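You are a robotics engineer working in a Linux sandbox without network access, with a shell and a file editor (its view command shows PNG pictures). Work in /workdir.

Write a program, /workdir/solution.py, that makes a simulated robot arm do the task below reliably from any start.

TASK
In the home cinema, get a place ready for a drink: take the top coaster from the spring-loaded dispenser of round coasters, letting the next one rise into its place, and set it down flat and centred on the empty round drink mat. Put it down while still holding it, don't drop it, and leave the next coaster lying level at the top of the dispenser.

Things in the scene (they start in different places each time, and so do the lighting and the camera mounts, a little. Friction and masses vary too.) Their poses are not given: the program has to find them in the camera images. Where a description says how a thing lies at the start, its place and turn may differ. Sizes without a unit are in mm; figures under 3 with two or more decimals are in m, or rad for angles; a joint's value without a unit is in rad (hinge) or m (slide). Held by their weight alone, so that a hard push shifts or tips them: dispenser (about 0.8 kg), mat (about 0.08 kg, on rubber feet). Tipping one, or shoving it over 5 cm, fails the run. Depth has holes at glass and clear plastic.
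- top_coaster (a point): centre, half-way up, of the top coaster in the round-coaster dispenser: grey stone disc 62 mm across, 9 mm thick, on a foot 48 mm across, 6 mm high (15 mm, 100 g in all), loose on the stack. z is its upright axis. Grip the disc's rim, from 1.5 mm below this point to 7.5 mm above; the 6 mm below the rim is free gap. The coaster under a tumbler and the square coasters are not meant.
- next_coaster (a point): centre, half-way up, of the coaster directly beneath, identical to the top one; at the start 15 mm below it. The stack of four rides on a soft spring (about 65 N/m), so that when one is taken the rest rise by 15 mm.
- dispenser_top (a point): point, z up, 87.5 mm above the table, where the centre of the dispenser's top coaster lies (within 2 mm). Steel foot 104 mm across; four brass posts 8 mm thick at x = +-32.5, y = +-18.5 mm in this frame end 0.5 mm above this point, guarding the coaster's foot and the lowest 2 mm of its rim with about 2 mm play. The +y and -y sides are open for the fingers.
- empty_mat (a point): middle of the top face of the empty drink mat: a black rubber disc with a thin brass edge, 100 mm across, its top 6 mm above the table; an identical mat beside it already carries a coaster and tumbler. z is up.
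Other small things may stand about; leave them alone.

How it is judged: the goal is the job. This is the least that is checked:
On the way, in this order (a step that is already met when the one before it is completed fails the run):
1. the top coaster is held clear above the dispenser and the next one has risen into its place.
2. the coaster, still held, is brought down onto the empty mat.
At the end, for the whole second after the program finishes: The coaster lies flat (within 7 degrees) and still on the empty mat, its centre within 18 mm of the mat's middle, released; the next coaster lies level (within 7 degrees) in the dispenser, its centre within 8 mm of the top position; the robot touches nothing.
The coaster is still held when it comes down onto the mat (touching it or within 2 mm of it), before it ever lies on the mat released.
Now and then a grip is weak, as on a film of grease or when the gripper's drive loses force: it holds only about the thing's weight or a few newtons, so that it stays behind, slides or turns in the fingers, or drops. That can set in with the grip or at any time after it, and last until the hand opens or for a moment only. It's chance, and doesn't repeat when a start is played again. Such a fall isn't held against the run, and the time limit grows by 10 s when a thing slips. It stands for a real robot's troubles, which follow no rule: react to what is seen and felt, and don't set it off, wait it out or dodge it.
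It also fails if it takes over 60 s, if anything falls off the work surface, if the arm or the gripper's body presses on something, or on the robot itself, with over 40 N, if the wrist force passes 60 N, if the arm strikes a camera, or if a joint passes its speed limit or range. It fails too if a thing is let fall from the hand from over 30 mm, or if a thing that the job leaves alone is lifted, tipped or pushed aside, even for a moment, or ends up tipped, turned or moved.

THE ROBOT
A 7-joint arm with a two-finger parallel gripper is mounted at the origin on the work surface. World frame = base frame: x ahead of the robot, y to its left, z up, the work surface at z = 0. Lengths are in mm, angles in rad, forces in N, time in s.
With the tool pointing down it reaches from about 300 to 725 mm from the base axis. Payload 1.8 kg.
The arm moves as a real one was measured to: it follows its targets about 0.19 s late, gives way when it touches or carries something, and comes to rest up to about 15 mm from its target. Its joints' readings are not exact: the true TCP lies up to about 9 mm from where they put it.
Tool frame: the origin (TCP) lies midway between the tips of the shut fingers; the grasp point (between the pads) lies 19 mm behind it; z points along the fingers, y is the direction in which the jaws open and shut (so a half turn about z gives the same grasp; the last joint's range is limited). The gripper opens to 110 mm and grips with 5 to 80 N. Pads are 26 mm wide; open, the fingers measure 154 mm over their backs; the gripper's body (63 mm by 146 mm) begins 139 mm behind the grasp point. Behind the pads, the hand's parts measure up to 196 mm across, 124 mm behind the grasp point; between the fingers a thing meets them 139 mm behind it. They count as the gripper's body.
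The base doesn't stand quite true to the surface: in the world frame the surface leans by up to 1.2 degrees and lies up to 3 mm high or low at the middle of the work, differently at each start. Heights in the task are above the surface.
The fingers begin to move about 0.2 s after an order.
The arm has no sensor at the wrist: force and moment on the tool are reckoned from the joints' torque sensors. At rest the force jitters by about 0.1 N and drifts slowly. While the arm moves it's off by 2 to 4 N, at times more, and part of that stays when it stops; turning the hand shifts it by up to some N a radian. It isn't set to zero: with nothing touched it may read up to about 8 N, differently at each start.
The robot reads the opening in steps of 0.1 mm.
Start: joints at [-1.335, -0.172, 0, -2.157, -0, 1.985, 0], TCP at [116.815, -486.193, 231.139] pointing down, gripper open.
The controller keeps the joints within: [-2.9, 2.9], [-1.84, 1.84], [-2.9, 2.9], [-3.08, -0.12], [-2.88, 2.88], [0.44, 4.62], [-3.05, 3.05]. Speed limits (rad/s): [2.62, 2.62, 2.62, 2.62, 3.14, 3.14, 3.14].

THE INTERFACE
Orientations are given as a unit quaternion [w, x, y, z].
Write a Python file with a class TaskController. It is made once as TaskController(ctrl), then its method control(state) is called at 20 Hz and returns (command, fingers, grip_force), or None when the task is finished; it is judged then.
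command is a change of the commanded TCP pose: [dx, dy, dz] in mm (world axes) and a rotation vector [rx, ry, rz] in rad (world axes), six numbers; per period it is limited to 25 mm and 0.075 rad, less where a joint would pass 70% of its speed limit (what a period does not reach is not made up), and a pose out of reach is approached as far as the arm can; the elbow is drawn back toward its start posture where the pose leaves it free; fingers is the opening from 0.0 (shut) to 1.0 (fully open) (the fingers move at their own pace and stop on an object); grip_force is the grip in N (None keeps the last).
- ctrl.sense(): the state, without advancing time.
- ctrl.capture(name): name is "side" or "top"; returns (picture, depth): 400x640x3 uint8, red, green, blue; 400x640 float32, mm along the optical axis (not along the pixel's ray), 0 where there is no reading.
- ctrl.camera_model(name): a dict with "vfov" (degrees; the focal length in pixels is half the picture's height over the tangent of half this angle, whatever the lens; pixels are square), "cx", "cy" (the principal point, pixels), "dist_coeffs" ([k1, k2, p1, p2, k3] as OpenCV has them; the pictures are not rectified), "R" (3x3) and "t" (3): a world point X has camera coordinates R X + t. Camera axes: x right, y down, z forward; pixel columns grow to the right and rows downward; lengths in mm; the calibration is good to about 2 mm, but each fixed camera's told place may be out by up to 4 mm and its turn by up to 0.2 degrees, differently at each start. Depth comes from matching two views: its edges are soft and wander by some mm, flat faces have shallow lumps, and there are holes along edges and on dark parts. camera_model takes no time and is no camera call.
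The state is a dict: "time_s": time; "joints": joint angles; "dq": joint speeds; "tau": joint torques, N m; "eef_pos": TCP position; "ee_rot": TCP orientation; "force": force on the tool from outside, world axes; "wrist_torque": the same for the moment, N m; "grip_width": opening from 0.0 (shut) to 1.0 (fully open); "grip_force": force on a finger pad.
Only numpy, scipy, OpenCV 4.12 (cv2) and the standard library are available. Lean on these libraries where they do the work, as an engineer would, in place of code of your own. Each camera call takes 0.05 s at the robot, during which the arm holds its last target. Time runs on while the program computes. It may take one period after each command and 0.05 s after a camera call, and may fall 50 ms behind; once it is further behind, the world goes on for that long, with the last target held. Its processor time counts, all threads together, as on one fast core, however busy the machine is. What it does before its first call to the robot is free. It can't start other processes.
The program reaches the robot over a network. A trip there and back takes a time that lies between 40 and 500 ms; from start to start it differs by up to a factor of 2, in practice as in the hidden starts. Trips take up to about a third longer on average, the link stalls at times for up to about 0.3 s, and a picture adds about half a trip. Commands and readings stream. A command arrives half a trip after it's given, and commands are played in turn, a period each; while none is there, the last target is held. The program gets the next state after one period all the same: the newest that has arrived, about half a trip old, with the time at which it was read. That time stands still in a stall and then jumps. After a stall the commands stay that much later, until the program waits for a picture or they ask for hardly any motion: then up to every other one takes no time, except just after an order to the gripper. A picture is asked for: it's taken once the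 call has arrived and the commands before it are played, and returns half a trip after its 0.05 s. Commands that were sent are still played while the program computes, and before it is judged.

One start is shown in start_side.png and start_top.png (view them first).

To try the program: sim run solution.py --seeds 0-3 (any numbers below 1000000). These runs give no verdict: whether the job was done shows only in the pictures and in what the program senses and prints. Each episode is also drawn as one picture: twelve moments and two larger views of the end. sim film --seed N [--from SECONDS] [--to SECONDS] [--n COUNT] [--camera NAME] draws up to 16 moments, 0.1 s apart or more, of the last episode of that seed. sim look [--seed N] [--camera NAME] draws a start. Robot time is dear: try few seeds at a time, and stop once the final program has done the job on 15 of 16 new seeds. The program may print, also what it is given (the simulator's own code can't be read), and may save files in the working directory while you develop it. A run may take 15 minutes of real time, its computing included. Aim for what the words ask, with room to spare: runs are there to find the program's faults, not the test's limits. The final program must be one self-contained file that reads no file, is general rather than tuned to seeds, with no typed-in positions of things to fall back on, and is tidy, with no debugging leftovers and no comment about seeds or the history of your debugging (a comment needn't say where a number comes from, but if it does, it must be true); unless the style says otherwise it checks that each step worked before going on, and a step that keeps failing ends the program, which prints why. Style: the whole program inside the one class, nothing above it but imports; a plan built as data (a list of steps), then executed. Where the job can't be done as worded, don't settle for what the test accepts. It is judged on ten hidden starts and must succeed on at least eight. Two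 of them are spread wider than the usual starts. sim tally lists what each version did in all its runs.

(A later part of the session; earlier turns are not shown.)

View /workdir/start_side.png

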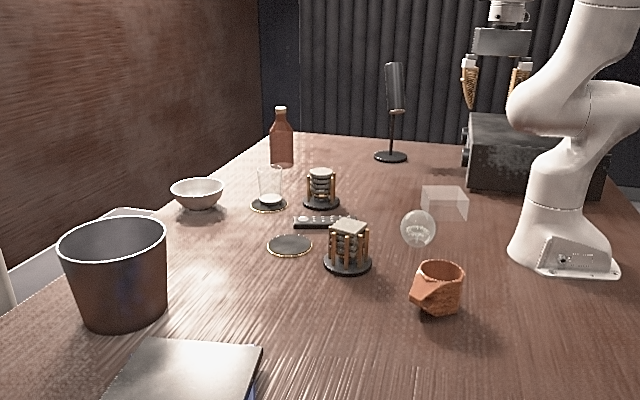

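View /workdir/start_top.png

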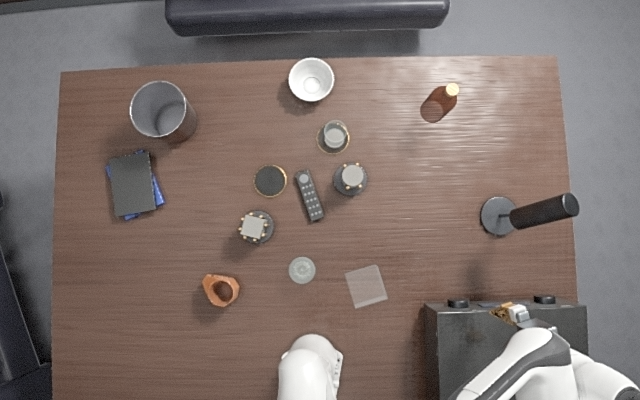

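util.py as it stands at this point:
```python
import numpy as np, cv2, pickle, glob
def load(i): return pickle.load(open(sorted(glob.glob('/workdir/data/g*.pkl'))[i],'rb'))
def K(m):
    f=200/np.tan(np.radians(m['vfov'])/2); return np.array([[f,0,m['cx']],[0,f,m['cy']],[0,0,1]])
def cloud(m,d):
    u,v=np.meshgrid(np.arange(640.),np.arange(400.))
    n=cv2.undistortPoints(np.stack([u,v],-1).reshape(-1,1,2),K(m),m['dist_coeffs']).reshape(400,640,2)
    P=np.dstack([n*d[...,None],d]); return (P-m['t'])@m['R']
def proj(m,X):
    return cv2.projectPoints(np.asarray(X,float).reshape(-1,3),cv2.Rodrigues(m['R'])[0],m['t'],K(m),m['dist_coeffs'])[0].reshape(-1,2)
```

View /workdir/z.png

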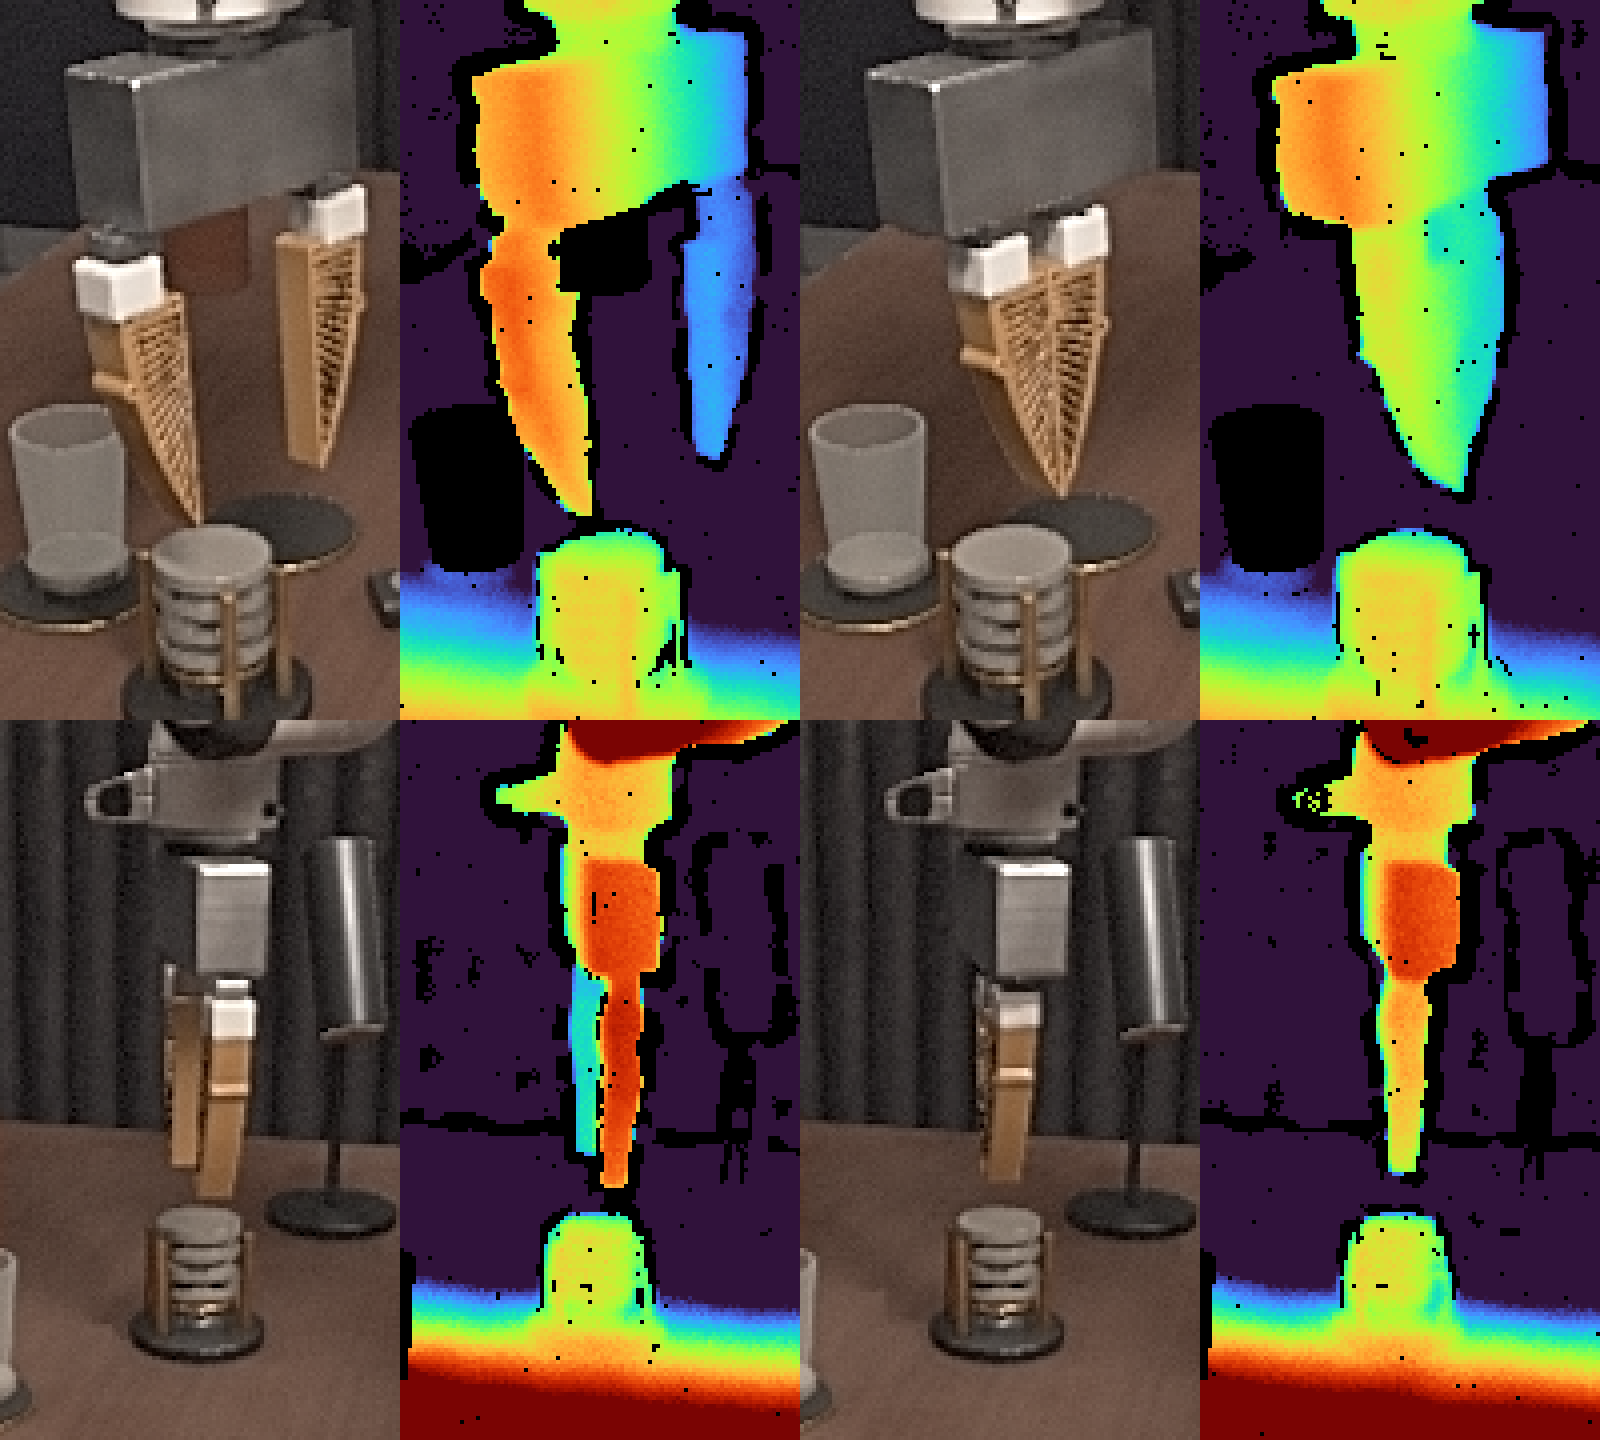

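```bash
cd /workdir; cat > a4.py <<'E'
from util import *
from scipy.spatial.transform import Rotation as R
from scipy import ndimage as ndi
rows=[]
def plot(a,b,x0,x1,y0,y1,s=3):
    im=np.full(((y1-y0)*s,(x1-x0)*s,3),255,'u1')
    for g in range(-300,300,10):
        col=(150,150,255) if g%50==0 else (230,230,230)
        cv2.line(im,((g-x0)*s,0),((g-x0)*s,9999),col); cv2.line(im,(0,(g-y0)*s),(9999,(g-y0)*s),col)
    for u,v in zip(a,b): cv2.circle(im,(int((u-x0)*s),int((v-y0)*s)),1,(0,0,0),-1)
    return im
for f in ('526','480'):
    d=pickle.load(open('data/e_%s.pkl'%f,'rb')); row=[]
    for n in ('open','mat' if f=='526' else 'start'):
        p=d['pics'][n]; D=np.array([z for _,z in p['side']]); ok=(D>0).all(0); z=D.mean(0)
        P=cloud(d['models']['side'],z); st=p['st']; Rm=R.from_quat(st['ee_rot'],scalar_first=True).as_matrix()
        T=(P-st['eef_pos'])@Rm; k=ok&(abs(T[...,0])<50)&(abs(T[...,1])<110)&(T[...,2]>-250)&(T[...,2]<15)
        k=ndi.binary_erosion(k); T=T[k]; print(st['grip_width']*110)
        row+=[plot(T[:,1],T[:,2],-110,110,-250,20),plot(T[:,0],T[:,2],-50,50,-250,20)]
    rows.append(np.hstack(row))
cv2.imwrite('z.png',np.vstack(rows))
E
python3 a4.py
```

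View /workdir/z.png

```text
87.99999999999999
0.4141176470588235
87.99999999999999
109.94823529411764
```

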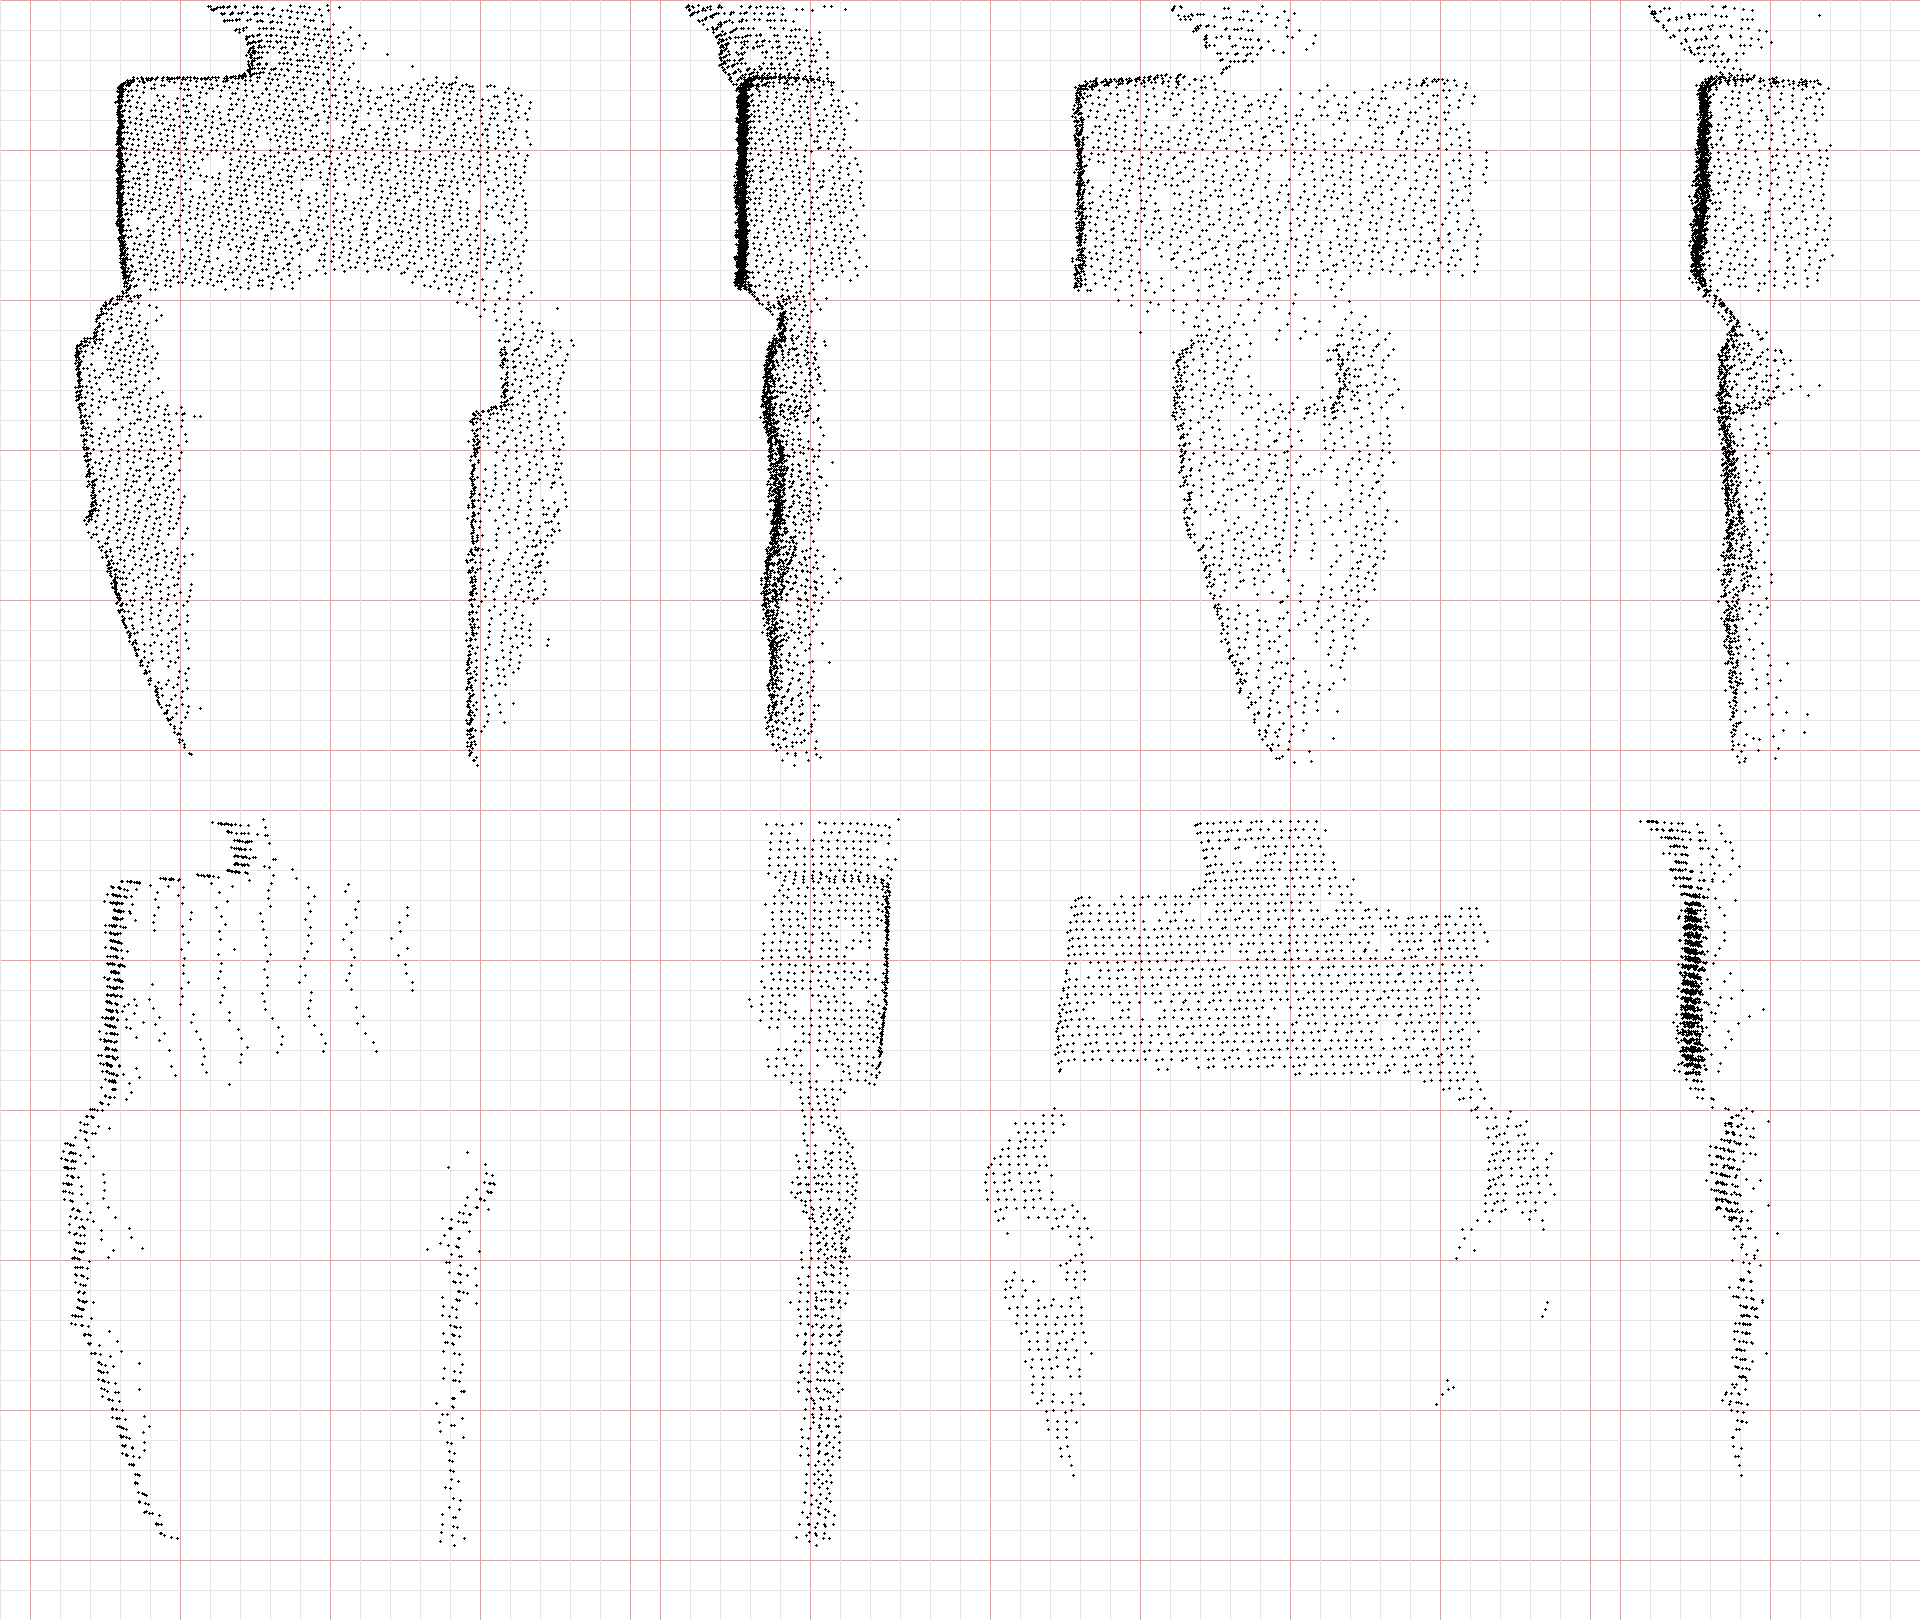

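```bash
cd /workdir; cat > solution.py <<'E'
from collections import deque

import cv2
import numpy as np
from scipy import ndimage, optimize
from scipy.spatial.transform import Rotation


class TaskController:
    """Takes the top round coaster from its dispenser and sets it down on the empty mat.

    The top camera finds the things. The side camera sees the hand and the stack in one
    picture, which gives the offset between the arm's readings and the top camera's frame.
    A plan is a list of steps; a step is a generator that yields once per control period.
    Lengths are in mm, angles in rad, forces in N.
    """

    PERIOD = 0.05
    STROKE = 110.0
    UP = np.array([0.0, 0.0, 1.0])

    COASTER_R = 31.0
    COASTER_H = 15.0
    STACK_TOP = 95.0
    POSTS = np.array([32.5 + 18.5j, 32.5 - 18.5j, -32.5 + 18.5j, -32.5 - 18.5j])
    POST_TOP = 88.0
    MAT_R = 50.0
    MAT_H = 6.0

    BITE = 10.5             # fingertips below the coaster's top face: past the rim, short of the next coaster
    OPENING = 88.0
    GRIP = 25.0
    HOVER = 32.0            # fingertips above the coaster's top face before going down
    LIFT = 55.0
    TRAVEL_HEIGHT = 200.0
    CLEARANCE = 25.0        # under the carried coaster
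    CENTRED = 10.0          # further from the mat's middle than this, the coaster is placed again
    ATTEMPTS = 4

    CELL = 4.0              # maps of the table have rows along x and columns along y
    MAP_ORIGIN = np.array([160.0, -560.0])
    MAP_SHAPE = (185, 280)

    class Setback(Exception):
        """A step did not work, but the job can be taken up again."""

    class Failure(Exception):
        """The job cannot go on."""

    def __init__(self, ctrl):
        self.ctrl = ctrl
        self.top, self.side = self.make_camera("top"), self.make_camera("side")
        self.grid = self.MAP_ORIGIN + self.CELL * np.moveaxis(np.indices(self.MAP_SHAPE), 0, 2)
        self.job = self.execute()
        self.state = None
        self.goal = self.rot = None         # wanted TCP pose, as the joints read it
        self.bias = np.zeros(3)             # added to the goal to overcome sag and friction
        self.trail = deque(maxlen=15)       # the goals that the lagging arm may still be following
        self.recent = deque(maxlen=12)      # latest distinct states
        self.servo_axes = np.zeros(3)
        self.fingers = self.STROKE
        self.holding = False
        self.offset = np.zeros(3)           # arm's reading minus the top camera's place, for one point
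        self.stack = self.stack_yaw = self.side_stack = self.mat = self.obstacles = self.first_view = None
        self.pick = None                    # the coaster to be gripped next
        self.left_dispenser = False

    # ------------------------------------------------------------------ plans

    def first_plan(self):
        return [self.survey, self.approach, self.sight_hand] + self.transfer_plan()

    def transfer_plan(self):
        return [self.reach_down, self.grip, self.lift, self.check_stack, self.carry, self.set_down,
                self.release, self.withdraw, self.inspect]

    def recovery_plan(self):
        return [self.put_back, self.release, self.withdraw, self.find_coaster_again, self.approach,
                self.sight_hand] + self.transfer_plan()

    def execute(self):
        plan = self.first_plan()
        for _ in range(self.ATTEMPTS):
            try:
                for step in plan:
                    yield from step() or ()
                print("done: the coaster lies on the mat and the next one has risen")
                return
            except self.Setback as why:
                print(f"{self.state['time_s']:.1f} s, {step.__name__}: {why}")
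                plan = self.recovery_plan() if self.pick else self.first_plan()
            except self.Failure as why:
                print(f"stopped in {step.__name__}: {why}")
                return
        print(f"stopped: {self.ATTEMPTS} attempts failed, the last in {step.__name__}")

    def control(self, state):
        if self.state is None:
            self.goal = np.array(state["eef_pos"], float)
            self.rot = self.hand_rotation(state)
        elapsed = state["time_s"] - self.state["time_s"] if self.state else self.PERIOD
        self.state = state
        if elapsed > 0:
            self.recent.append(state)
        target, rot = self.goal + self.bias, self.rot
        self.trail.append(self.goal.copy())
        self.servo(min(elapsed, 1.5 * self.PERIOD))
        try:
            next(self.job)
        except StopIteration:
            return None
        command = np.r_[self.goal + self.bias - target, (self.rot * rot.inv()).as_rotvec()]
        return command, self.fingers / self.STROKE, self.GRIP

    # ------------------------------------------------------------------ steps

    def survey(self):
        view = self.look(self.top, 3)
        centre = self.find_dispenser(view)
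        self.stack = self.on_table(centre, self.STACK_TOP)
        self.stack_yaw = self.find_posts(view, centre)
        self.mat = self.on_table(self.find_mat(view), self.MAT_H)
        self.obstacles = self.map_obstacles(view)
        self.first_view = view
        self.pick = dict(point=self.stack, normal=self.table_normal(), yaw=self.stack_yaw, stacked=True)

    def approach(self):
        self.fingers = self.OPENING
        point, normal = self.pick["point"], self.pick["normal"]
        hover = point + self.offset + self.HOVER * normal
        yield from self.swing(np.r_[hover[:2], self.TRAVEL_HEIGHT], self.grasp_rotation(point, normal, self.pick["yaw"]))
        yield from self.move(hover, speed=220)
        yield from self.settle(across=5, along=5, timeout=2)

    def sight_hand(self):
        """Measure where the hand really is, against the stack in the same side pictures."""
        if self.side_stack is not None:
            return
        view = self.look(self.side, 3)
        hand = self.locate_hand(view)
        self.side_stack = self.locate_stack(view)
        self.offset = self.side_stack - self.stack - hand

    def reach_down(self):
        point, normal = self.pick["point"] + self.offset, self.pick["normal"]
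        yield from self.move(point + 14 * normal, speed=60)
        yield from self.settle(across=4, along=6, timeout=3)
        free = self.force()
        yield from self.move(point - self.BITE * normal, speed=45)
        arrived = yield from self.settle(across=1.5, along=1.0, timeout=4, until=lambda: self.pressing(free, 6))
        miss = self.state["eef_pos"] - self.goal
        if not arrived and (abs(miss[2]) > 4.5 or np.hypot(*miss[:2]) > 4):
            raise self.Setback(f"the fingers did not get round the coaster, {miss.round(1)} mm off")

    def grip(self):
        self.servo_axes = np.zeros(3)
        for self.fingers in np.linspace(self.OPENING, 2 * self.COASTER_R - 6, 10):
            yield
        self.fingers = 0.0
        yield from self.wait(2.0, until=lambda: self.width() < 70 and self.fingers_still())
        if abs(self.width() - 2 * self.COASTER_R) > 6:
            raise self.Setback(f"the fingers stopped at {self.width():.1f} mm, not on the rim")
        self.holding = True

    def lift(self):
        self.left_dispenser = self.left_dispenser and not self.pick["stacked"]
        yield from self.move(self.goal + self.LIFT * self.UP, speed=80)
        yield from self.settle(across=10, along=10, timeout=2)

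    def check_stack(self):
        """The next coaster must have risen, with nothing between it and the one in the hand."""
        if not self.pick["stacked"]:
            return
        view = self.look(self.side, 1)
        rise = view["points"][..., 2] - self.side_stack[2]
        reach = np.linalg.norm(view["points"][..., :2] - self.side_stack[:2], axis=2)
        solid = ndimage.binary_erosion(view["valid"])
        face = rise[solid & (reach < 20) & (abs(rise + 5) < 15)]
        if len(face) > 15 and abs(np.median(face)) > 7:
            raise self.Setback(f"the next coaster is {np.median(face):.0f} mm from its place")
        underside = self.state["eef_pos"][2] - self.goal[2] + self.LIFT - self.COASTER_H
        if np.sum(solid & (reach < 34) & (rise > 12) & (rise < underside - 6)) > 30:
            raise self.Setback("something hangs under the coaster")

    def carry(self):
        self.left_dispenser = True
        rest = self.resting_place()
        rot = self.grasp_rotation(self.mat, self.table_normal(), self.free_yaw(self.mat, self.hand_yaw()))
        yield from self.follow(self.route(self.goal, rest + 22 * self.UP), rot, speed=220)
        if not (yield from self.settle(across=3, along=6, timeout=3)) and self.miss_across() > 8:
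            raise self.Failure("the arm does not reach the mat")

    def set_down(self):
        """Creep down until the mat carries the coaster."""
        floor = self.resting_place()[2] - 30
        free = self.force()
        self.servo_axes = np.array([1.0, 1.0, 0.0])
        while not self.pressing(free, 4):
            if self.goal[2] < floor:
                raise self.Setback("the mat was not felt")
            near = self.state["eef_pos"][2] < self.resting_place()[2] + 16
            self.goal = self.goal - self.UP * self.PERIOD * (11 if near else 18)
            yield from self.tick()
        self.holding = False
        self.servo_axes = np.zeros(3)
        yield from self.move(np.r_[self.goal[:2], self.state["eef_pos"][2] - self.bias[2] - 4], speed=60, servo=False)

    def put_back(self):
        """After a setback with the coaster still in the hand, lower it onto what is beneath."""
        held, self.holding = self.holding and self.width() > 50, False
        if not held:
            return
        free = self.force()
        self.servo_axes = np.array([1.0, 1.0, 0.0])
        floor = self.resting_place()[2] - 30 if self.left_dispenser else (self.pick["point"] + self.offset)[2] - self.BITE
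        while self.goal[2] > floor and not self.pressing(free, 4):
            self.goal = self.goal - self.UP * self.PERIOD * 20
            yield
        yield from self.wait(0.6)

    def release(self):
        self.servo_axes = np.zeros(3)
        if self.width() < 50:
            return
        for self.fingers in np.linspace(self.width(), self.OPENING, 6):
            yield
        if not (yield from self.wait(3.0, until=lambda: self.width() > self.OPENING - 8)):
            raise self.Failure("the fingers do not open")

    def withdraw(self):
        """Straight up, then back toward the base, where the arm hides nothing from the top camera."""
        yield from self.move(self.goal + 30 * self.UP, speed=100, servo=False)
        yield from self.move(np.r_[self.goal[:2], max(self.goal[2], self.TRAVEL_HEIGHT)], speed=330, servo=False)
        self.fingers = self.OPENING
        park = np.array([270.0, np.copysign(190.0, self.goal[1]), self.TRAVEL_HEIGHT + 20])
        yield from self.swing(park, self.grasp_rotation(park, self.UP, self.hand_yaw()))
        yield from self.settle(across=30, along=30, timeout=2)

    def inspect(self):
        view = self.look(self.top, 2)
        coaster = self.find_loose_coaster(view)
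        if coaster is None:
            raise self.Setback("no coaster is seen on the mat")
        off = np.hypot(*(coaster["point"] - self.mat)[:2])
        if off > self.CENTRED or self.lean(coaster["normal"]) > np.radians(7):
            raise self.Setback(f"the coaster is not flat and centred, {off:.0f} mm off")
        waiting = self.measure_coaster(view, self.stack[:2], self.STACK_TOP)
        if waiting is None or np.linalg.norm(waiting["point"] - self.stack) > 8 or self.lean(waiting["normal"]) > np.radians(7):
            raise self.Failure("the coaster is placed, but the next one is not seen level at the top of the dispenser")
        print(f"the coaster is {off:.1f} mm from the middle of the mat")

    def find_coaster_again(self):
        view = self.look(self.top, 2)
        coaster = self.find_loose_coaster(view)
        if coaster is not None:
            self.pick = dict(coaster, yaw=self.free_yaw(coaster["point"], self.hand_yaw()), stacked=False)
            self.left_dispenser = True
            return
        coaster = self.measure_coaster(view, self.stack[:2], self.STACK_TOP)
        if coaster is None:
            raise self.Failure("the coaster is not to be seen")
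        self.pick = dict(coaster, yaw=self.stack_yaw, stacked=True)

    # ------------------------------------------------------------------ motion

    def servo(self, elapsed):
        """Integrate the arm's distance from the recent goals; the extra push breaks joint friction."""
        error = np.array(self.trail) - self.state["eef_pos"]
        if len(error) > 1:
            start, along = error[:-1], np.diff(error, axis=0)
            share = -np.sum(start * along, 1) / (np.sum(along * along, 1) + 1e-9)
            error = start + np.clip(share, 0, 1)[:, None] * along
        error = error[np.linalg.norm(error, axis=1).argmin()]
        rate = 0.8 * np.clip(error, -6, 6) + 1.6 * np.clip(error, -1, 1)
        self.bias = np.clip(self.bias + self.servo_axes * rate * elapsed, -25, 25)

    def tick(self):
        yield
        if self.holding and self.width() < 2 * self.COASTER_R - 10:
            raise self.Setback("the coaster slipped from the fingers")

    def wait(self, seconds, until=lambda: False):
        for _ in range(round(seconds / self.PERIOD)):
            if until():
                return True
            yield from self.tick()
        return False

    def settle(self, across, along, timeout, until=lambda: False):
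        """Servo until the hand rests at the goal (True), `until` holds or the time is up."""
        def there():
            return (self.miss_across() < across and abs(self.state["eef_pos"][2] - self.goal[2]) < along
                    and np.linalg.norm(self.velocity()) < 2.5 * max(across, along))

        self.servo_axes = np.ones(3)
        yield from self.wait(timeout, until=lambda: there() or until())
        return there()

    def follow(self, path, rot, speed, servo=True):
        """Ease the goal along a polyline, at no more than `speed`, turning to `rot` on the way."""
        self.servo_axes = np.full(3, float(servo))
        start, turn = self.rot, (rot * self.rot.inv()).as_rotvec()
        arc = np.r_[0, np.cumsum(np.linalg.norm(np.diff(path, axis=0), axis=1))]
        seconds = max(1.5 * arc[-1] / speed, 1.5 * np.linalg.norm(turn) / 1.2, 0.2)
        for u in np.linspace(0, 1, int(seconds / self.PERIOD) + 2)[1:]:
            u = u * u * (3 - 2 * u)
            self.goal = np.array([np.interp(u * arc[-1], arc, axis) for axis in path.T])
            self.rot = Rotation.from_rotvec(u * turn) * start
            yield from self.tick()

    def move(self, point, speed, servo=True):
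        yield from self.follow(np.array([self.goal, point]), self.rot, speed, servo)

    def swing(self, point, rot):
        """Go round the base rather than past it, keeping the arm drawn in for most of the way."""
        u = np.linspace(0, 1, 30)
        (r0, a0), (r1, a1) = [(np.hypot(*p[:2]), np.arctan2(p[1], p[0])) for p in (self.goal, point)]
        r, a = r0 + (r1 - r0) * (u * u if r1 > r0 else u), a0 + (a1 - a0) * u
        path = np.c_[r * np.cos(a), r * np.sin(a), self.goal[2] + (point[2] - self.goal[2]) * u]
        yield from self.follow(path, rot, speed=400, servo=False)

    def route(self, start, end):
        """Carrying path: the bow that passes over the least, a clearance above whatever is left under it."""
        footprint = cv2.getStructuringElement(cv2.MORPH_ELLIPSE, (31, 31))
        below = cv2.dilate(self.obstacles, footprint)
        u = np.linspace(0, 1, 60)[:, None]
        span = (end - start)[:2]
        options = []
        for bow in np.linspace(-0.4, 0.4, 9):
            xy = start[:2] + u * span + 4 * u * (1 - u) * bow * np.array([-span[1], span[0]])
            tall = self.read_map(below, xy - self.offset[:2])
            arc = np.r_[0, np.cumsum(np.linalg.norm(np.diff(xy, axis=0), axis=1))]
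            reach = np.hypot(*xy.T)
            unreachable = reach.min() < min(320, reach[0], reach[-1]) or reach.max() > max(700, reach[0], reach[-1])
            options.append((arc[-1] * (1 + tall.mean() / 25) + 1e6 * unreachable, xy, tall, arc))
        _, xy, tall, arc = min(options, key=lambda option: option[0])
        needed = np.maximum(tall, 15) + self.CLEARANCE + self.COASTER_H - self.BITE
        needed = needed + self.table_z(self.top, xy) + self.offset[2]
        needed[0] = max(needed[0], start[2])
        z = np.max(needed - 0.9 * abs(arc[:, None] - arc), axis=1)
        return np.vstack([start, np.c_[xy, z], end])

    def free_yaw(self, point, preferred):
        """Turn of the hand that leaves the open fingers most room around a coaster at `point`."""
        yaws = preferred + np.radians(np.arange(-90, 90, 10))
        patch = (np.arange(-20, 21, 4)[:, None] + 1j * np.arange(42, 86, 4)).ravel()
        patch = np.r_[patch, -patch]
        finger_back = 2.0 * np.maximum(abs(patch.imag) - self.OPENING / 2 - 12, 0)
        spots = np.exp(1j * yaws)[:, None] * patch
        tall = self.read_map(self.obstacles, point[:2] + np.dstack([spots.real, spots.imag]))
        in_the_way = np.maximum(tall - finger_back - 8, 0).mean(1)
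        return yaws[np.argmin(in_the_way + 0.2 * abs(yaws - preferred))]

    def grasp_rotation(self, point, normal, yaw):
        """Fingers against `normal`; of the two equal turns, the one nearer the middle of the last joint."""
        azimuth = np.arctan2(point[1], point[0])
        yaw = azimuth + (yaw - azimuth + np.pi / 2) % np.pi - np.pi / 2
        return Rotation.align_vectors([normal], [self.UP])[0] * Rotation.from_euler("xz", [np.pi, yaw])

    def resting_place(self):
        """The TCP's reading when the held coaster rests on the middle of the mat."""
        return self.mat + self.offset + (self.COASTER_H - self.BITE) * self.UP

    # ------------------------------------------------------------------ the arm's senses

    @staticmethod
    def hand_rotation(state):
        return Rotation.from_quat(np.roll(state["ee_rot"], -1))

    def hand_yaw(self):
        x = self.rot.apply([1, 0, 0])
        return np.arctan2(x[1], x[0])

    def width(self):
        return self.state["grip_width"] * self.STROKE

    def fingers_still(self):
        return np.ptp([s["grip_width"] for s in list(self.recent)[-4:]]) * self.STROKE < 0.5

    def miss_across(self):
        return np.hypot(*(self.state["eef_pos"] - self.goal)[:2])

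    def velocity(self):
        old, new = self.recent[max(len(self.recent) - 5, 0)], self.recent[-1]
        return (new["eef_pos"] - old["eef_pos"]) / max(new["time_s"] - old["time_s"], self.PERIOD)

    def force(self, samples=12):
        return np.median([s["force"][2] for s in list(self.recent)[-samples:]])

    def pressing(self, free, least):
        """The hand has stopped going down and is pushed up by `least` more than in free air."""
        push = self.force(3) - free
        return push > 3 * least or (push > least and self.velocity()[2] > -4)

    # ------------------------------------------------------------------ cameras

    def make_camera(self, name):
        model = self.ctrl.camera_model(name)
        focal = 200.0 / np.tan(np.radians(model["vfov"]) / 2)
        K = np.array([[focal, 0, model["cx"]], [0, focal, model["cy"]], [0, 0, 1.0]])
        dist, R, t = (np.asarray(model[key], float) for key in ("dist_coeffs", "R", "t"))
        pixels = np.dstack(np.meshgrid(np.arange(640.0), np.arange(400.0)))
        xy = cv2.undistortPoints(pixels.reshape(-1, 1, 2), K, dist).reshape(400, 640, 2)
        rays = np.dstack([xy, np.ones((400, 640))]) @ R
        return dict(name=name, K=K, dist=dist, R=R, t=t, origin=-R.T @ t, rays=rays, plane=None)

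    def look(self, cam, frames):
        """Average some frames into colours, world points and heights above the table (NaN at holes)."""
        pictures, depths, states = zip(*[(*self.ctrl.capture(cam["name"]), self.ctrl.sense()) for _ in range(frames)])
        count = np.count_nonzero(depths, axis=0)
        valid = (count > frames // 2)
        points = cam["origin"] + cam["rays"] * (np.sum(depths, axis=0) / np.maximum(count, 1))[..., None]
        if cam["plane"] is None:
            cam["plane"] = self.fit_table(points[::2, ::2][valid[::2, ::2]])
        height = np.where(valid, points[..., 2] - self.table_z(cam, points), np.nan).astype(np.float32)
        rgb = np.mean(pictures, axis=0, dtype=np.float32)
        return dict(cam=cam, rgb=rgb, points=points, height=height, valid=valid, states=states)

    @staticmethod
    def fit_plane(points, limits):
        """z = a x + b y + c, leaving out ever more of the outliers."""
        A = np.c_[points[:, :2], np.ones(len(points))]
        keep = np.ones(len(points), bool)
        for limit in limits:
            plane = np.linalg.lstsq(A[keep], points[keep, 2], rcond=None)[0]
            keep = abs(points[:, 2] - A @ plane) < limit
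        return plane, keep.mean()

    def fit_table(self, points):
        x, y, z = points.T
        return self.fit_plane(points[(x > 250) & (x < 800) & (abs(y) < 420) & (abs(z) < 30)], (8, 5, 4, 3, 3, 3))[0]

    @staticmethod
    def table_z(cam, xy):
        return xy[..., :2] @ cam["plane"][:2] + cam["plane"][2]

    def on_table(self, xy, height):
        return np.r_[xy, self.table_z(self.top, xy) + height]

    @staticmethod
    def normal_of(plane):
        normal = np.r_[-plane[:2], 1.0]
        return normal / np.linalg.norm(normal)

    def table_normal(self):
        return self.normal_of(self.top["plane"])

    def lean(self, normal):
        return np.arccos(min(normal @ self.table_normal(), 1.0))

    def sample(self, image, xy, height):
        """Values of a top-camera image at an array of places, `height` above the table."""
        cam = self.top
        points = np.dstack([xy, self.table_z(cam, xy) + height])
        pixels = cv2.projectPoints(points.reshape(-1, 3), cv2.Rodrigues(cam["R"])[0], cam["t"], cam["K"], cam["dist"])[0]
        pixels = pixels.reshape(xy.shape).astype(np.float32)
        return cv2.remap(np.ascontiguousarray(image, np.float32), pixels, None, cv2.INTER_LINEAR)

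    def read_map(self, values, xy):
        cells = np.moveaxis((xy - self.MAP_ORIGIN) / self.CELL, -1, 0)
        return ndimage.map_coordinates(values, cells, order=0, mode="nearest")

    def ring_mean(self, values, inner, outer):
        """For each cell of a map, the mean of the cells between two distances from it."""
        n = int(outer / self.CELL)
        distance = self.CELL * np.hypot(*np.mgrid[-n:n + 1, -n:n + 1])
        kernel = ((distance >= inner) & (distance <= outer)).astype(np.float32)
        return cv2.filter2D(values.astype(np.float32), -1, kernel / kernel.sum())

    @staticmethod
    def spokes(centre, radii):
        angles = np.linspace(0, 2 * np.pi, 48, endpoint=False)
        return centre + np.c_[np.cos(angles), np.sin(angles)][:, None] * np.asarray(radii, float)[:, None]

    def fit_circle(self, image, centre, height, radius):
        """Centre of the circle along which `image` falls off most steeply, going outward."""
        for reach in (12, 7):
            xy = self.spokes(centre, np.arange(radius - reach, radius + reach, 0.5))
            slope = ndimage.gaussian_filter1d(self.sample(image, xy, height), 2, axis=1, order=1)
            edge = xy[np.arange(len(xy)), slope.argmin(1)]
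            centre = optimize.least_squares(lambda c: np.hypot(*(edge - c[:2]).T) - c[2], [*centre, radius], loss="cauchy").x[:2]
        return centre

    @staticmethod
    def blobs(view, mask, least):
        """Points and heights of each sizeable patch of a mask."""
        labels, _ = ndimage.label(ndimage.binary_opening(mask, iterations=2))
        for label, box in enumerate(ndimage.find_objects(labels), 1):
            patch = labels[box] == label
            if patch.sum() >= least:
                yield view["points"][box][patch], view["height"][box][patch]

    @staticmethod
    def redness(view):
        """Colour as a share of the wooden table's: near 0 for rubber, stone and steel."""
        r, g, b = np.moveaxis(view["rgb"], 2, 0)
        red = cv2.GaussianBlur((r - b) / (r + g + b + 10), (0, 0), 0.7)
        return red / np.median(red[abs(view["height"]) < 3])

    # ------------------------------------------------------------------ finding things

    def find_dispenser(self, view):
        """Of the coaster-sized faces at the stacks' height, the one without corners."""
        blue = view["rgb"][..., 2]
        found = []
        for points, _ in self.blobs(view, abs(view["height"] - self.STACK_TOP) < 9, 140):
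            centre = points[:, :2].mean(0)
            if not 250 < np.hypot(*centre) < 800 or np.ptp(points[:, :2], axis=0).max() > 105:
                continue
            face = self.spokes(centre, [5, 12, 20])
            if np.mean(abs(self.sample(view["height"], face, self.STACK_TOP) - self.STACK_TOP) < 6) < 0.7:
                continue
            centre = self.fit_circle(blue, centre, self.STACK_TOP, self.COASTER_R)
            rim = self.sample(blue, self.spokes(centre, np.arange(29, 37)), self.STACK_TOP).mean(1)
            contrast = self.sample(blue, face, self.STACK_TOP).mean() - rim.min()
            found.append((abs(np.fft.rfft(rim)[4]) / len(rim) / max(contrast, 1.0), centre))
        if not found or min(corners for corners, _ in found) > 0.12:
            raise self.Setback("the dispenser of round coasters is not seen")
        return min(found, key=lambda item: item[0])[1]

    def find_posts(self, view, centre):
        """The dispenser's yaw: where four posts are both brass-coloured and tall."""
        yaws = np.radians(np.arange(-90, 90, 2.0))
        posts = np.exp(1j * yaws)[:, None] * self.POSTS
        xy = centre + np.dstack([posts.real, posts.imag])
        r, g, b = np.moveaxis(view["rgb"], 2, 0)
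        brass = np.sqrt(np.maximum(self.sample(g - b - 0.3 * abs(r - g), xy, self.POST_TOP - 2), 0))
        tall = self.sample(np.clip(np.nan_to_num(view["height"], nan=60), 20, 90), xy, self.POST_TOP - 2)
        return yaws[(brass + tall / 20).mean(1).argmax()]

    def find_mat(self, view):
        """A dark grey disc, mat-high all over, with bare table round it."""
        red = self.redness(view)
        light = view["rgb"].mean(2)
        dark = light < 0.8 * cv2.blur(light, (71, 71))
        low = cv2.blur(np.nan_to_num(view["height"], nan=self.MAT_H), (3, 3))
        rubber = (red < 0.5) & (abs(low - self.MAT_H) < 4) & (view["valid"] | dark)
        inside = self.ring_mean(self.sample(rubber * (0.8 + 0.2 * dark), self.grid, self.MAT_H), 0, 42)
        around = self.ring_mean(abs(self.sample(low, self.grid, self.MAT_H)) < 3.5, 54, 64)
        best = np.argmax(inside + around / 2)
        if inside.flat[best] < 0.6 or around.flat[best] < 0.4:
            raise self.Setback("the empty mat is not seen")
        return self.fit_circle(-red, self.grid.reshape(-1, 2)[best], self.MAT_H, self.MAT_R - 5)

    def map_obstacles(self, view):
        """Height of what stands on each cell; a sizeable hole in the depth counts as a tall glass."""
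        glass = ndimage.binary_opening(~view["valid"], iterations=2)
        tallest = 125 * (self.sample(glass, self.grid, 60) > 0.5).astype(np.float32)
        solid = view["height"] > 4
        cells = np.rint((view["points"][solid][:, :2] - self.MAP_ORIGIN) / self.CELL).astype(int)
        inside = np.all((cells >= 0) & (cells < self.MAP_SHAPE), axis=1)
        np.maximum.at(tallest, tuple(cells[inside].T), view["height"][solid][inside])
        tallest[np.linalg.norm(self.grid - self.mat[:2], axis=2) < self.MAT_R - 5] = self.MAT_H
        return tallest

    def find_loose_coaster(self, view):
        """The coaster that lies where nothing so high lay at the start, or None."""
        now = view["height"]
        grown = (now - np.nan_to_num(self.first_view["height"]) > 6) & (now < 60)
        for points, heights in sorted(self.blobs(view, grown, 50), key=lambda blob: -len(blob[1])):
            centre = points[:, :2].mean(0)
            if 250 < np.hypot(*centre) < 800 and np.ptp(points[:, :2], axis=0).max() < 90:
                coaster = self.measure_coaster(view, centre, np.median(heights))
                if coaster is not None:
                    return coaster
        return None

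    def measure_coaster(self, view, centre, height):
        """Middle and normal of the top face of a coaster that lies about there, or None."""
        points = view["points"][abs(view["height"] - height) < 22]
        for _ in range(2):
            centre = self.fit_circle(view["rgb"][..., 2], centre, height, self.COASTER_R)
            face = points[np.linalg.norm(points[:, :2] - centre, axis=1) < 22]
            if len(face) < 60:
                return None
            plane, flat = self.fit_plane(face, (6, 4, 4))
            height = plane @ [*centre, 1] - self.table_z(self.top, centre)
        if flat < 0.75:
            return None
        normal = self.normal_of(plane)
        return dict(point=self.on_table(centre, height),
                    normal=normal if self.lean(normal) > np.radians(5) else self.table_normal())

    def locate_hand(self, view):
        """Shift from the hand's pose by the joints to its pose in the side camera, by fitting its shape."""
        position = np.mean([s["eef_pos"] for s in view["states"]], axis=0)
        R = self.hand_rotation(view["states"][len(view["states"]) // 2]).as_matrix()
        local = (view["points"] - position) @ R
        near = view["valid"] & np.all(abs(local - [0, 0, -117]) < [45, 105, 127], axis=2)
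        local = local[ndimage.binary_erosion(near)]
        if len(local) < 200:
            raise self.Setback("the side camera does not see the hand")

        def distance(shift):
            x, y, z = (local - shift).T
            x, y = abs(x), abs(y)
            body = np.max([x - 25, y - 73, abs(z + 192) - 36], axis=0)
            y = y - self.OPENING / 2
            back = np.interp(-z, [0, 20, 38, 54, 78, 138], [3, 15, 23, 29, 36, 43])
            pad = np.where(z > -116, 0, 11)
            finger = np.max([x - np.interp(-z, [0, 138], [9, 14]), pad - y, 0.92 * (y - back), z, -140 - z], axis=0)
            return np.minimum(body, finger)

        shift = np.zeros(3)
        for scale in (5.0, 1.5):
            shift = optimize.least_squares(distance, shift + 0.1, loss="cauchy", f_scale=scale).x
        return R @ shift

    def locate_stack(self, view):
        """Middle of the stack's top face in the side camera; if it is hidden, the top camera's place."""
        guess = np.r_[self.stack[:2], self.table_z(self.side, self.stack) + self.STACK_TOP]
        local = view["points"] - guess
        near = view["valid"] & (np.linalg.norm(local[..., :2], axis=2) < 52) & (abs(local[..., 2] + 22) < 30)
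        local = local[ndimage.binary_erosion(near)]
        if len(local) < 120:
            return guess
        posts = np.exp(1j * self.stack_yaw) * self.POSTS

        def distance(shift):
            x, y, z = (local - shift).T
            stack = np.maximum(np.hypot(x, y) - (self.COASTER_R - 1), z)
            post = np.maximum(abs((x + 1j * y)[:, None] - posts).min(1) - 3, z + self.STACK_TOP - self.POST_TOP)
            return np.minimum(stack, post)

        shift = np.zeros(3)
        for scale in (4.0, 1.5):
            shift = optimize.least_squares(distance, shift + 0.1, loss="cauchy", f_scale=scale).x
        return guess + shift
E
cat > a5.py <<'E'
from util import *
from solution import TaskController as T
import time
np.set_printoptions(precision=1,suppress=True,linewidth=200)
class C:
    def __init__(s,d): s.d=d; s.k=0
    def camera_model(s,n): return s.d[n+'_model']
    def capture(s,n): s.k+=1; return s.d[n][s.k%len(s.d[n])]
    def sense(s): return s.d['state']
if __name__=='__main__':
  ims=[];ds=[]
  for i in range(10):
    p=T(C(load(i))); t=time.time(); p.survey(); t=time.time()-t
    s=p.locate_stack(p.look(p.side,3)); s1=[p.locate_stack(p.look(p.side,1))-s for _ in range(3)]; ds.append(s-p.stack)
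    print(i,p.stack,round(np.degrees(p.stack_yaw)),p.mat,round(t,2),'side-top',s-p.stack,np.std(s1,0), p.measure_coaster(p.first_view,p.stack[:2],95)['point']-p.stack, round(np.degrees(p.free_yaw(p.mat,p.stack_yaw))))
    r=p.route(p.stack+[0,0,45],p.resting_place()+[0,0,22])
    im=cv2.applyColorMap(np.clip(p.obstacles*2,0,255).astype('u1'),cv2.COLORMAP_TURBO)
    for q in r:
        c=((q[:2]-p.MAP_ORIGIN)/4).astype(int); im[c[0],c[1]]=(255,255,255) if q[2]>70 else (0,255,0)
    ims.append(cv2.resize(im[::-1,::-1],None,fx=1.4,fy=1.4,interpolation=0))
  print(np.mean(ds,0),np.std(ds,0))
  cv2.imwrite('z.png',np.vstack([np.hstack(ims[:5]),np.hstack(ims[5:])]))
  for f in ('526','480'):
    d=pickle.load(open('data/e_%s.pkl'%f,'rb')); c=C(dict(d['pics']['start'],top_model=d['models']['top'],side_model=d['models']['side'],state=None)); p=T(c); p.survey()
    for n in ('open','shut','mat','touch'):
        c.d.update(d['pics'][n],state=d['pics'][n]['st']); p.OPENING=c.d['state']['grip_width']*110
        t=time.time(); v=p.look(p.side,3); h=p.locate_hand(v); s=p.locate_stack(v); t=time.time()-t
        print(f,n,'hand',h,np.std([p.locate_hand(p.look(p.side,1)) for _ in range(3)],0),'stack',s-p.stack,'offset',s-p.stack-h,round(t,2), c.d['state']['eef_pos']-p.mat)
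E
python3 a5.py
```

View /workdir/z.png

```text
0 [527.  195.1  99.2] -26 [560.2  -6.9   8.1] 0.18 side-top [ 2.6 -2.2 -6.4] [0.2 0.2 0.2] [ 0.1  0.3 -1. ] -26
1 [ 480.8 -284.7   91.5] 26 [597.  184.7   1.7] 0.17 side-top [ 4.8 -6.9  3.3] [0.4 0.3 0.4] [-0.1 -0.   0.1] 26
2 [520.3 189.9  97.1] -24 [693.8  44.5   6.2] 0.16 side-top [ 3.6 -3.2 -2.9] [0.7 0.5 1.1] [ 0.1  0.1 -0.8] -24
3 [ 473.8 -148.7   91.1] -12 [ 694.3 -111.9    2.7] 0.16 side-top [ 3.7 -4.2 -0.3] [1.4 0.3 0.9] [ 0.4 -0.2 -0.3] -12
4 [ 335.3 -277.7   89.5] 4 [710.8 -16.1   8. ] 0.17 side-top [2.8 2.5 1.7] [1.2 0.5 0.4] [-0.  -0.3 -1.6] 4
5 [390.8 301.6 100.2] -26 [544.2  60.2   8.1] 0.14 side-top [ 0.5  1.6 -0.9] [0.3 0.1 0.3] [-0.1  0.  -0.1] -26
6 [536.6 321.7  97.8] -6 [573.6 191.6   8.2] 0.14 side-top [-0.2  4.3  3.4] [0.2 0.2 0.7] [ 0.2  0.7 -2.1] -6
7 [499.8 219.8  96.6] 16 [715.9 -21.1   6.8] 0.15 side-top [ 1.  -1.3  0.3] [0.6 0.2 0.1] [-0.2 -0.2  1.1] 16
8 [ 542.4 -172.8   93. ] -18 [534.7 -41.5   5.9] 0.16 side-top [4.3 1.4 2.6] [0.9 0.2 1. ] [ 0.1 -0.1 -1.1] -18
9 [ 489.4 -209.9   96. ] 16 [653.2 188.9   1.6] 0.15 side-top [-1.2 -2.5 -6.5] [0.6 0.7 0.5] [ 1.4 -1.7 -0.5] 16
[ 2.2 -1.1 -0.6] [1.9 3.3 3.5]
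526 open hand [ 0.4 -3.6 -3.9] [0.1 0.1 0.2] stack [ 2.7 -2.  -6.4] offset [ 2.3  1.6 -2.5] 0.08 [-43.4 185.6 124.8]
526 shut hand [ 0.4 -3.4 -4.6] [0.2 0.2 0.1] stack [ 2.5 -1.9 -6.4] offset [ 2.2  1.5 -1.8] 0.07 [-42.8 184.  124.1]
526 mat hand [-0.2 -3.5 -4.4] [0.3 0.2 0.6] stack [ 2.8 -2.4 -6.7] offset [ 3.   1.1 -2.3] 0.07 [-10.1 -17.9  32.3]
526 touch hand [-1.1 -3.5 -4.3] [0.3 0.2 0.4] stack [ 2.5 -2.1 -6.6] offset [ 3.6  1.4 -2.4] 0.07 [ -9.1 -16.6   3.6]
480 open hand [-0.5  0.2  0.2] [0.7 0.2 0.2] stack [ 4.2 -8.4  2.1] offset [ 4.8 -8.6  2. ] 0.08 [-115.3 -465.1  132.9]
480 shut hand [-0.1  0.2  0.1] [0.2 0.3 0.5] stack [ 5.1 -7.   2.2] offset [ 5.2 -7.2  2.1] 0.07 [-115.8 -466.   132.7]
480 mat hand [-1.7 -0.7 -0.2] [0.1 0.3 0.3] stack [ 4.  -7.4  2.6] offset [ 5.7 -6.8  2.8] 0.06 [-331.9 -152.7   41. ]
480 touch hand [-2.3 -1.7  0.8] [0.2 0.3 0.5] stack [ 3.5 -7.6  3.3] offset [ 5.8 -5.9  2.5] 0.07 [-329.1 -150.3    3. ]
```

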